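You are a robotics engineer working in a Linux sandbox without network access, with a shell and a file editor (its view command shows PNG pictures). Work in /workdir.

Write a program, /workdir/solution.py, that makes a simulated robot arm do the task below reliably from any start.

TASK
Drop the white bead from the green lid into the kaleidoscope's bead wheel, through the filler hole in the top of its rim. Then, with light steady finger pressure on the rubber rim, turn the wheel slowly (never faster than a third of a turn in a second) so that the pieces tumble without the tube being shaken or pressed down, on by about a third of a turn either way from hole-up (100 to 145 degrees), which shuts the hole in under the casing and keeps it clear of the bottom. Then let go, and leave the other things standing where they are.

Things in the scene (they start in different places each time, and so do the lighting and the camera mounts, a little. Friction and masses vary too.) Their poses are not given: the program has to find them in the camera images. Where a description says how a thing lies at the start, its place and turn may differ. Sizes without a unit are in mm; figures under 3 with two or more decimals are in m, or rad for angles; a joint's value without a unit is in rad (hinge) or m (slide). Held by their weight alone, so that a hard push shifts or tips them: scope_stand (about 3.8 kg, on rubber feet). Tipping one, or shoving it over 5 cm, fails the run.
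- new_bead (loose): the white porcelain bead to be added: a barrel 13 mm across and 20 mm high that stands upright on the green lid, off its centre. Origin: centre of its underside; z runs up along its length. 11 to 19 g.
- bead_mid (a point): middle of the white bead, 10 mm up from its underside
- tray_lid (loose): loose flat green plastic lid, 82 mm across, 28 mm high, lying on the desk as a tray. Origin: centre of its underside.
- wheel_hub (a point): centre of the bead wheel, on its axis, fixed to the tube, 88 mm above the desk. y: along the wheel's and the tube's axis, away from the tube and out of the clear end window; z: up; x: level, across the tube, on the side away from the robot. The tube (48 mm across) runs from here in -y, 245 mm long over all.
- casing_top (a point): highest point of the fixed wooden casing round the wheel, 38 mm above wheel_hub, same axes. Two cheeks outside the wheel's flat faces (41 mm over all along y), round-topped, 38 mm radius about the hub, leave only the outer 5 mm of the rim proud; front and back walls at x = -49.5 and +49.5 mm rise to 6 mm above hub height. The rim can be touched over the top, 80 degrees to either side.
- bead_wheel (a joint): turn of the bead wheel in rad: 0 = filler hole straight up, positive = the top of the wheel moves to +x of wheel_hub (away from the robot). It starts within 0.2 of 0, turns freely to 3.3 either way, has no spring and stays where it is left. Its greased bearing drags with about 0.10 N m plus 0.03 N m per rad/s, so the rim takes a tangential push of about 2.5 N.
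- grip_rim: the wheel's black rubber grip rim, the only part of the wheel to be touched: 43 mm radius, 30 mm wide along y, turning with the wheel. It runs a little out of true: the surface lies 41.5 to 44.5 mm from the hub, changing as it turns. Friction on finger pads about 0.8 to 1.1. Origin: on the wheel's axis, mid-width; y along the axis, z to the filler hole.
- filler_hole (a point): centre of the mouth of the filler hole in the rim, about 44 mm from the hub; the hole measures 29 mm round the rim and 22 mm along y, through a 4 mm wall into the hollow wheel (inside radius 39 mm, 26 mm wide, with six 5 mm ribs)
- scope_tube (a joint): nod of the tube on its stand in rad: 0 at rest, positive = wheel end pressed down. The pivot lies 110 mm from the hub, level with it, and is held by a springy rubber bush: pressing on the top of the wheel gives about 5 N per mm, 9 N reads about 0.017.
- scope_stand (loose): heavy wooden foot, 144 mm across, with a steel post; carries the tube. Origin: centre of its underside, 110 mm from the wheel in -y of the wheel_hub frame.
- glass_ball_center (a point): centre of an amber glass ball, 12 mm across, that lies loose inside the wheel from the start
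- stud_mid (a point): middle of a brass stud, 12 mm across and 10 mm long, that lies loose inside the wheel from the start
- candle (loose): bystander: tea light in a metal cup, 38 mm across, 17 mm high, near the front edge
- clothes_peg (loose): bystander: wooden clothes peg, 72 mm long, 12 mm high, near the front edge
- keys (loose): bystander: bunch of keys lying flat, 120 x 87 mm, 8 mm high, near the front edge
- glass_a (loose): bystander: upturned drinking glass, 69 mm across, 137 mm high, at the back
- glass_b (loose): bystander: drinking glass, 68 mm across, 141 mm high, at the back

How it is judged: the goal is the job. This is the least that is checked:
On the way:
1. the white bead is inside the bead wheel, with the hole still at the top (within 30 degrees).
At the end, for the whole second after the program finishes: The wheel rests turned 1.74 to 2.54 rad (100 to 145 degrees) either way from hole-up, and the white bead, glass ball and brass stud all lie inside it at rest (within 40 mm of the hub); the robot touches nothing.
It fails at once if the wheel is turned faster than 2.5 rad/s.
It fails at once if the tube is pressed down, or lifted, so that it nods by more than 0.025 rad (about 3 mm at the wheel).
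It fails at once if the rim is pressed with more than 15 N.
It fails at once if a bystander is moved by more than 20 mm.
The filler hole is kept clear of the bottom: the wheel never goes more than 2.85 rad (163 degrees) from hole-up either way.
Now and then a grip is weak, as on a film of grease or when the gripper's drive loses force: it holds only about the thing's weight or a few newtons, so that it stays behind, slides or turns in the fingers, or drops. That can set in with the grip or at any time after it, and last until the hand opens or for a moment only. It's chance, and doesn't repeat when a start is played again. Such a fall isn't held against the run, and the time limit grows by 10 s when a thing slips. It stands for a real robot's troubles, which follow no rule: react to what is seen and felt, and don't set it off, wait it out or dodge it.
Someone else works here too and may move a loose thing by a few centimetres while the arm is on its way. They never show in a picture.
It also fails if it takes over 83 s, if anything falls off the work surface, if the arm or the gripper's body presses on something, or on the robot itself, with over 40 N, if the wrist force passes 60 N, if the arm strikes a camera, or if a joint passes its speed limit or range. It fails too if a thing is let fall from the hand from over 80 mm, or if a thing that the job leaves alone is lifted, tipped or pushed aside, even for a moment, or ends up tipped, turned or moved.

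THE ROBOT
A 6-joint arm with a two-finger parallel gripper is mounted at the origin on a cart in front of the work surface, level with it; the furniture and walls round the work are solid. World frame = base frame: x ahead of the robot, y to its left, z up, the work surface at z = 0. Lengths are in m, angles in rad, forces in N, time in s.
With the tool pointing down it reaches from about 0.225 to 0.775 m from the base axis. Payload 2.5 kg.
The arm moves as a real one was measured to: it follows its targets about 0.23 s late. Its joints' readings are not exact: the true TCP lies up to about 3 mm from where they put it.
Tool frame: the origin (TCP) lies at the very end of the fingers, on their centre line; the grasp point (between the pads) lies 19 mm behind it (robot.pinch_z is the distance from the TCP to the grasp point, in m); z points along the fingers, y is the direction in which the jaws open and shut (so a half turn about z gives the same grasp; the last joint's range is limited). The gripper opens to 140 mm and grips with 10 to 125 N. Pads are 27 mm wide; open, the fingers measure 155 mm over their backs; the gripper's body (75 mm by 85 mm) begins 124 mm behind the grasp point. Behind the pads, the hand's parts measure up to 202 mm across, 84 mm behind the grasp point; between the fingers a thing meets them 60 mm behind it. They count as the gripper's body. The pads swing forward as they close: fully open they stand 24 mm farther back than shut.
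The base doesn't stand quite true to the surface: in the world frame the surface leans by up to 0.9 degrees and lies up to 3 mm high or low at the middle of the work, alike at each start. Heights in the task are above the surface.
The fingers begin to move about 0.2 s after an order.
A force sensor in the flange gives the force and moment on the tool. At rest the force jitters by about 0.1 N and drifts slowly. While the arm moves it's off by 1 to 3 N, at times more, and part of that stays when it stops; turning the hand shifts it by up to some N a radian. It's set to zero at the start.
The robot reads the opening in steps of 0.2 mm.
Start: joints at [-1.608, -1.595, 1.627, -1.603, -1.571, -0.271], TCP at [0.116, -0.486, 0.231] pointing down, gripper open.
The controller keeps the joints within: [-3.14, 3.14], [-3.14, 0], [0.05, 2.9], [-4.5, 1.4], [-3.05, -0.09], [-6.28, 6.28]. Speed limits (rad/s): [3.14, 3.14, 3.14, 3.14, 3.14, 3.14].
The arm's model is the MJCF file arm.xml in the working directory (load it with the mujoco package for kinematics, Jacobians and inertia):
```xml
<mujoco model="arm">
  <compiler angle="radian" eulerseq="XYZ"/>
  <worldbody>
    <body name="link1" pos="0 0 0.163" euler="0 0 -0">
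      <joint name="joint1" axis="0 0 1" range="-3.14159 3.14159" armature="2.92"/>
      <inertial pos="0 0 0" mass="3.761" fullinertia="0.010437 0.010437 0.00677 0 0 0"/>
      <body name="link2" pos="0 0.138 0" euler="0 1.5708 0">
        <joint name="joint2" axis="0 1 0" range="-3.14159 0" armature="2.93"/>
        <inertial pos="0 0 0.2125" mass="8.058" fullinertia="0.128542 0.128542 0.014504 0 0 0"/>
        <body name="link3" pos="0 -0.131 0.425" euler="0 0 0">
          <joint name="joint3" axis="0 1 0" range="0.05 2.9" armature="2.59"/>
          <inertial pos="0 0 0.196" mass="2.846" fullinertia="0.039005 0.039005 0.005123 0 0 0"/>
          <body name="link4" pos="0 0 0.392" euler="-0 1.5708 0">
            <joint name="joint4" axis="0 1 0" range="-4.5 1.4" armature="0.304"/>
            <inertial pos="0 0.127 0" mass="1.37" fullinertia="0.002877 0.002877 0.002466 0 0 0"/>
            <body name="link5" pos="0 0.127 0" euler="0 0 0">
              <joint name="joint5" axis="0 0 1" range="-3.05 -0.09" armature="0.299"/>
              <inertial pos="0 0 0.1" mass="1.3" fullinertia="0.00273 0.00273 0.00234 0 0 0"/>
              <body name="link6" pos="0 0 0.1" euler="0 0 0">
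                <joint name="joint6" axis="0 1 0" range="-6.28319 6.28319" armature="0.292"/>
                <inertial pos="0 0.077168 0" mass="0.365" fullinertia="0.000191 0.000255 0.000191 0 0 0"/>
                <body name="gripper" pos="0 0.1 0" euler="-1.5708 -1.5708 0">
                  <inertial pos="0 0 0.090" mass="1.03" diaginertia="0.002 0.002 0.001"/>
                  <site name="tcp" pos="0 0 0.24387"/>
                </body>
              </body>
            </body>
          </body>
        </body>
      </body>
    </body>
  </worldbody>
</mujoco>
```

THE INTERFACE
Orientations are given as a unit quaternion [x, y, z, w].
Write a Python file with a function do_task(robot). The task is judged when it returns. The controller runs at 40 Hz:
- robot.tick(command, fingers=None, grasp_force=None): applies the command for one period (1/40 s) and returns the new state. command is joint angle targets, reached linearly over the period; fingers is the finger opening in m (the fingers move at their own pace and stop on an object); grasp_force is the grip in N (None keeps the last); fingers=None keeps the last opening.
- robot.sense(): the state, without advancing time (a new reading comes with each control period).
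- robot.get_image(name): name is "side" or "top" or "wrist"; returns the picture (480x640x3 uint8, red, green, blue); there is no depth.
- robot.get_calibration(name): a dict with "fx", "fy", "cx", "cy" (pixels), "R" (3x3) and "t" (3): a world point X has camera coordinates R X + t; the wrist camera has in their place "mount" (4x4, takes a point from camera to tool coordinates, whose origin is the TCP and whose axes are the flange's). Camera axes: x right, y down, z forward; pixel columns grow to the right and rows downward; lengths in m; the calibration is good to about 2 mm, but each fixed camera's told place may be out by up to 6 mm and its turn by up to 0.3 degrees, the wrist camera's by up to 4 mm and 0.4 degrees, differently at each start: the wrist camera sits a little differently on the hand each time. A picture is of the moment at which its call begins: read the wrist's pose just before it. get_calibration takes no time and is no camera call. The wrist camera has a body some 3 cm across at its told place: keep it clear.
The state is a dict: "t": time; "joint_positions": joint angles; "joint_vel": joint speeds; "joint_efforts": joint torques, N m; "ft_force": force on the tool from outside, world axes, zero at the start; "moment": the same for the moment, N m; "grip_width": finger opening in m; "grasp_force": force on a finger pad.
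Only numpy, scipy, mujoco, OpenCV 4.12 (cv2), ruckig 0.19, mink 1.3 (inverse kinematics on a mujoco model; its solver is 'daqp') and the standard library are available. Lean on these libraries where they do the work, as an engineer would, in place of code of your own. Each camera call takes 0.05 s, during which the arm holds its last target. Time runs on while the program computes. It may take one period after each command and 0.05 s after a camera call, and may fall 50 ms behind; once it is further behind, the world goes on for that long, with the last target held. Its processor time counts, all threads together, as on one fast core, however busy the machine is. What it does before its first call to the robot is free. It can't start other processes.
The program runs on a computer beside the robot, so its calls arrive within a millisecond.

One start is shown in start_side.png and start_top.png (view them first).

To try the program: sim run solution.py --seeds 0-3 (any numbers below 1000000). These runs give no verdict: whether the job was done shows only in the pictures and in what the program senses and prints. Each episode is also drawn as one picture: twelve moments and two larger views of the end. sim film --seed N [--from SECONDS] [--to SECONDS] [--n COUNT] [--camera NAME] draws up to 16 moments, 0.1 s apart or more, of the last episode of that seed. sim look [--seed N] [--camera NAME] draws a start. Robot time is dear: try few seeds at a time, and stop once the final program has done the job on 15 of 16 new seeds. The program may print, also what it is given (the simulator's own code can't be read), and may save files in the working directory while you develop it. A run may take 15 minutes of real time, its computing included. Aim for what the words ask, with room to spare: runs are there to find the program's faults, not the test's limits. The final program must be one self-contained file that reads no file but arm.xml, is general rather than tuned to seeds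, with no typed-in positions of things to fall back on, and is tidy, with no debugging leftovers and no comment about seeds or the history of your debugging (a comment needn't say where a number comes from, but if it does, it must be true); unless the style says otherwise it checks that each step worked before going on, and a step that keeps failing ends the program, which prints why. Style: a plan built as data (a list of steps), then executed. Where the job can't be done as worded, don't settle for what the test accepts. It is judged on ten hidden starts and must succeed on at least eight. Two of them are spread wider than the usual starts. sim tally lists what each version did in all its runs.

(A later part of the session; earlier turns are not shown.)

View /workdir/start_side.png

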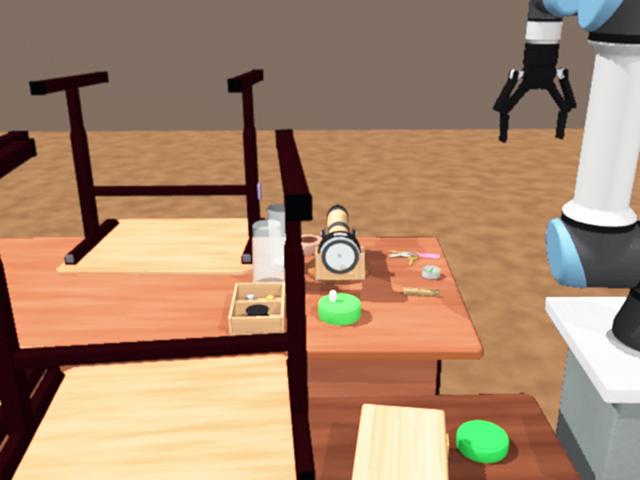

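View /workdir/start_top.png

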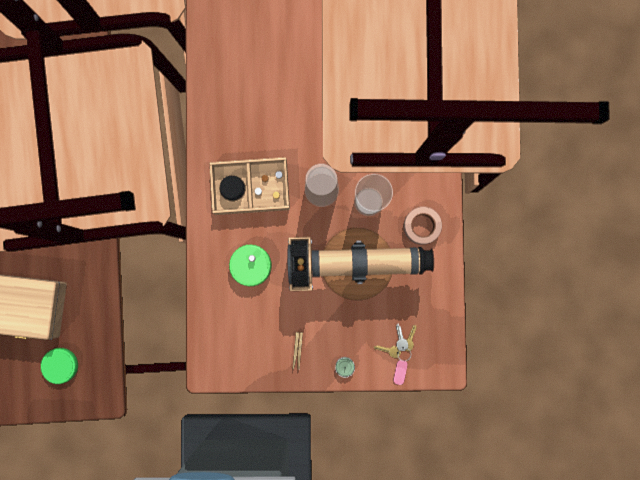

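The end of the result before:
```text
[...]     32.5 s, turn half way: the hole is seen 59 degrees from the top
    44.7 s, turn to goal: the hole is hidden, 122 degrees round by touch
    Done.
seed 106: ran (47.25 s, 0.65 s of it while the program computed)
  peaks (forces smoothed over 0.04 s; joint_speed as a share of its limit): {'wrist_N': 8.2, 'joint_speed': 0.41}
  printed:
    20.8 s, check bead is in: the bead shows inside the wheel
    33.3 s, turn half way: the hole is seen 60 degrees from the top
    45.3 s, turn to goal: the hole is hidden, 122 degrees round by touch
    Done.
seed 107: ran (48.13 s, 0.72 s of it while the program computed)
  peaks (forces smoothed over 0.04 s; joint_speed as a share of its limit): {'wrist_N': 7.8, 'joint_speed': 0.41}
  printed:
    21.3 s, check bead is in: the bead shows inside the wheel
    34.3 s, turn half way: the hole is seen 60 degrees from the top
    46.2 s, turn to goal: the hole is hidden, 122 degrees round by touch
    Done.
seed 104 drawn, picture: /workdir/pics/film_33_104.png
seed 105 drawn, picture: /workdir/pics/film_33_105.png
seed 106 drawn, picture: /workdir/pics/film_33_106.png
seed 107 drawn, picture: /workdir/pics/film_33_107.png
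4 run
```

```bash
cd /workdir; sed -i '/^from scipy.spatial.transform import Rotation$/d' solution.py; grep -n "Rotation" solution.py; sim run solution.py --seeds 108-111; sim run solution.py --seeds 112-115
python3 - <<'E'
import cv2,glob,numpy as np
ims=[]
for s in range(100,116):
    im=cv2.imread(glob.glob(f'pics/film_*_{s}.png')[0])
    a=np.hstack([cv2.resize(im[860:1080,200:440],(240,220)),cv2.resize(im[790:1060,750:1060],(250,220))]);cv2.putText(a,str(s),(3,14),0,.5,(0,255,255));ims.append(a)
cv2.imwrite('dev/z.png',np.vstack([np.hstack(ims[i:i+4]) for i in range(0,16,4)]))
E
```

View /workdir/dev/z.png

```text
82:    """Rotation about the vertical."""
seed 108: ran (46.59 s, 0.64 s of it while the program computed)
  peaks (forces smoothed over 0.04 s; joint_speed as a share of its limit): {'wrist_N': 7.85, 'joint_speed': 0.41}
  printed:
    20.0 s, check bead is in: the bead shows inside the wheel
    32.4 s, turn half way: the hole is seen 59 degrees from the top
    44.7 s, turn to goal: the hole is hidden, 122 degrees round by touch
    Done.
seed 109: ran (48.58 s, 0.82 s of it while the program computed)
  peaks (forces smoothed over 0.04 s; joint_speed as a share of its limit): {'wrist_N': 8.59, 'joint_speed': 0.41}
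  printed:
    21.4 s, check bead is in: the bead shows inside the wheel
    34.7 s, turn half way: the hole is seen 59 degrees from the top
    46.7 s, turn to goal: the hole is hidden, 122 degrees round by touch
    Done.
seed 110: ran (47.15 s, 0.78 s of it while the program computed)
  peaks (forces smoothed over 0.04 s; joint_speed as a share of its limit): {'wrist_N': 8.67, 'joint_speed': 0.41}
  printed:
    20.4 s, check bead is in: the bead shows inside the wheel
    33.2 s, turn half way: the hole is seen 59 degrees from the top
    45.2 s, turn to goal: the hole is hidden, 122 degrees round by touch
    Done.
seed 111: ran (48.27 s, 0.74 s of it while the program computed)
  peaks (forces smoothed over 0.04 s; joint_speed as a share of its limit): {'wrist_N': 7.82, 'joint_speed': 0.41}
  printed:
    21.5 s, check bead is in: the bead shows inside the wheel
    34.2 s, turn half way: the hole is seen 59 degrees from the top
    46.3 s, turn to goal: the hole is hidden, 122 degrees round by touch
    Done.
seed 108 drawn, picture: /workdir/pics/film_37_108.png
seed 109 drawn, picture: /workdir/pics/film_37_109.png
seed 110 drawn, picture: /workdir/pics/film_37_110.png
seed 111 drawn, picture: /workdir/pics/film_37_111.png
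4 run
seed 112: ran (48.29 s, 0.69 s of it while the program computed)
  peaks (forces smoothed over 0.04 s; joint_speed as a share of its limit): {'wrist_N': 8.38, 'joint_speed': 0.41}
  printed:
    21.1 s, check bead is in: the bead shows inside the wheel
    34.3 s, turn half way: the hole is seen 59 degrees from the top
    46.4 s, turn to goal: the hole is hidden, 122 degrees round by touch
    Done.
seed 113: ran (47.13 s, 0.76 s of it while the program computed)
  peaks (forces smoothed over 0.04 s; joint_speed as a share of its limit): {'wrist_N': 8.91, 'joint_speed': 0.41}
  printed:
    20.0 s, check bead is in: the bead shows inside the wheel
    33.0 s, turn half way: the hole is seen 60 degrees from the top
    45.1 s, turn to goal: the hole is hidden, 122 degrees round by touch
    Done.
seed 114: ran (45.95 s, 0.65 s of it while the program computed)
  peaks (forces smoothed over 0.04 s; joint_speed as a share of its limit): {'wrist_N': 8.73, 'joint_speed': 0.41}
  printed:
    19.7 s, check bead is in: the bead shows inside the wheel
    32.3 s, turn half way: the hole is seen 60 degrees from the top
    44.1 s, turn to goal: the hole is hidden, 122 degrees round by touch
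    Done.
seed 115: ran (47.93 s, 0.73 s of it while the program computed)
  peaks (forces smoothed over 0.04 s; joint_speed as a share of its limit): {'wrist_N': 8.24, 'joint_speed': 0.41}
  printed:
    21.1 s, check bead is in: the bead shows inside the wheel
    34.2 s, turn half way: the hole is seen 59 degrees from the top
    46.0 s, turn to goal: the hole is hidden, 122 degrees round by touch
    Done.
seed 112 drawn, picture: /workdir/pics/film_41_112.png
seed 113 drawn, picture: /workdir/pics/film_41_113.png
seed 114 drawn, picture: /workdir/pics/film_41_114.png
seed 115 drawn, picture: /workdir/pics/film_41_115.png
4 run
```

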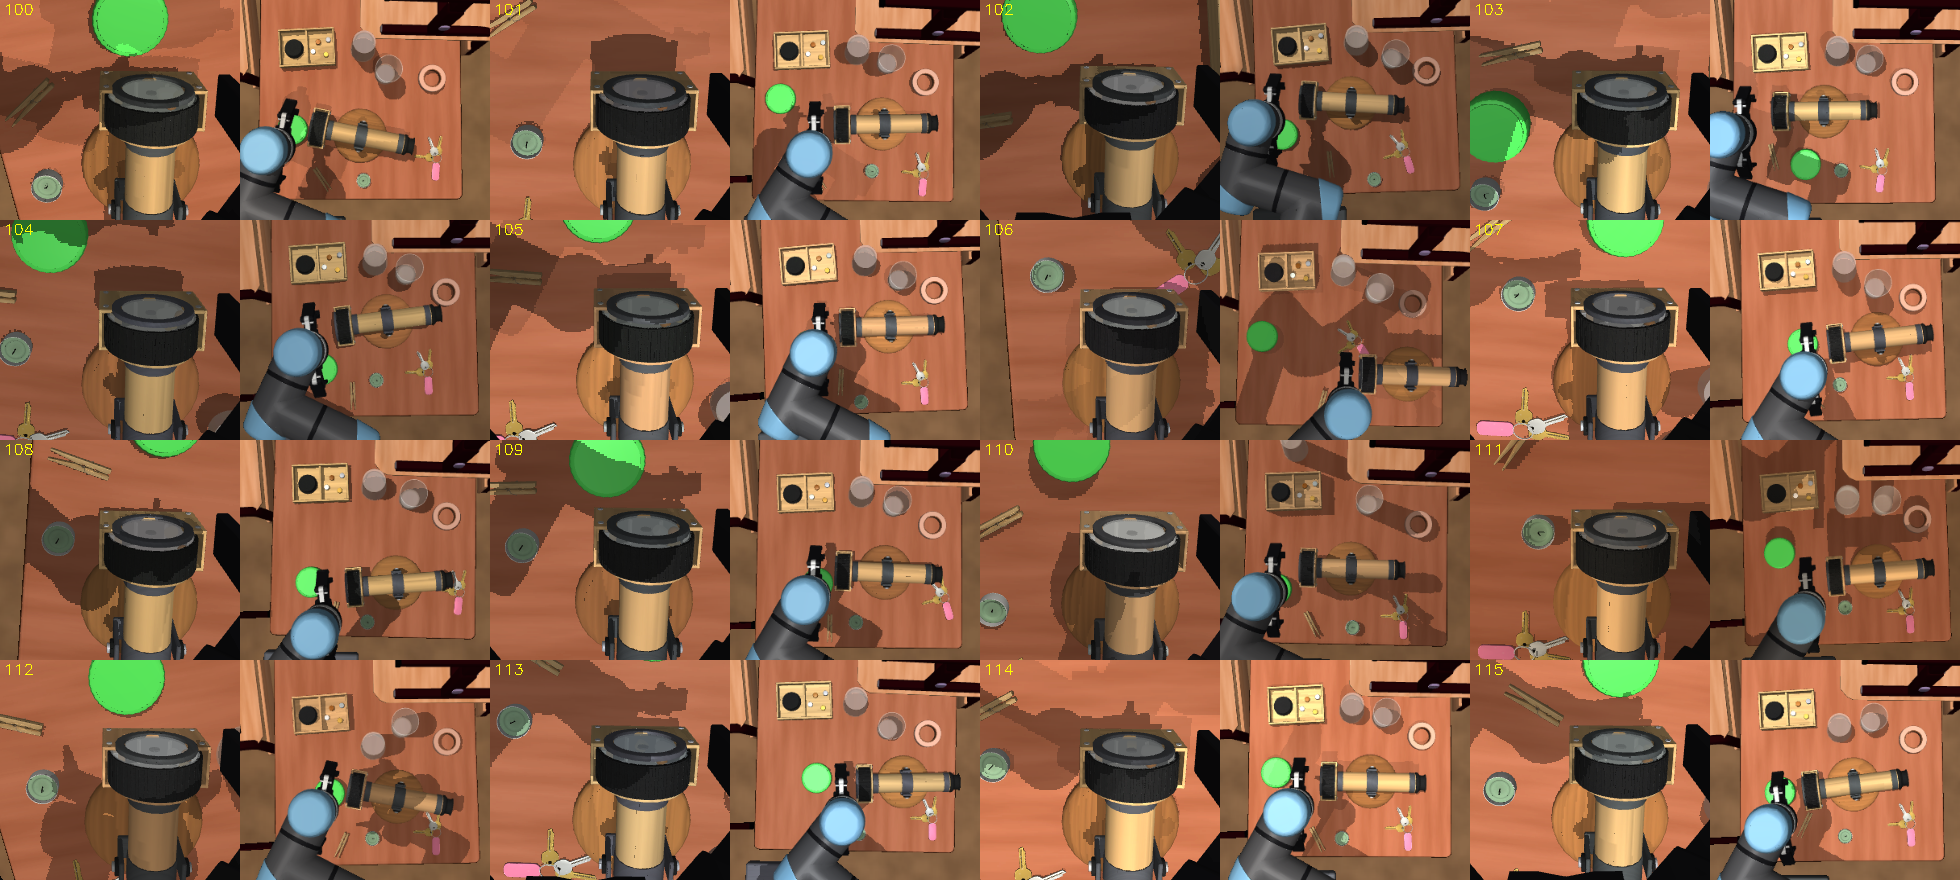

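```bash
cd /workdir; sim tally; rm -rf __pycache__ dev/*.pkl; grep -n -i "seed\|debug\|open(" solution.py
```

```text
version 1, dev/e0.py: 1 runs, on seeds 0; peak wrist force 0 N, highest fall 0 mm, largest shift of a thing to be left alone 0 mm
version 2, dev/e1.py: 2 runs, on seeds 1,3; peak wrist force 1 N, highest fall 0 mm, largest shift of a thing to be left alone 0 mm
version 3, dev/t.py: 1 runs, on seeds 1; peak wrist force 11 N, highest fall 36 mm, largest shift of a thing to be left alone 0 mm
version 4, dev/t.py: 4 runs, on seeds 0,7,10,12; peak wrist force 8 N, highest fall 45 mm, largest shift of a thing to be left alone 0 mm
version 5, dev/t.py: 4 runs, on seeds 2,5,7,9; peak wrist force 9 N, highest fall 44 mm, largest shift of a thing to be left alone 0 mm
version 6, dev/t.py: 4 runs, on seeds 3-4,9,11; peak wrist force 9 N, highest fall 101 mm, largest shift of a thing to be left alone 0 mm
version 7, dev/t.py: 4 runs, on seeds 5-6,12-13; peak wrist force 8 N, highest fall 124 mm, largest shift of a thing to be left alone 0 mm
version 8, dev/t.py: 3 runs, on seeds 5,12,14; peak wrist force 8 N, highest fall 631 mm, largest shift of a thing to be left alone 1 mm
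version 9, dev/t.py: 2 runs, on seeds 8,15; peak wrist force 8 N, highest fall 37 mm, largest shift of a thing to be left alone 0 mm
version 10, solution.py: 8 runs, on seeds 100-107; peak wrist force 8 N, highest fall 44 mm, largest shift of a thing to be left alone 0 mm
version 11, solution.py as it stands: 8 runs, on seeds 108-115; peak wrist force 9 N, highest fall 46 mm, largest shift of a thing to be left alone 0 mm
```

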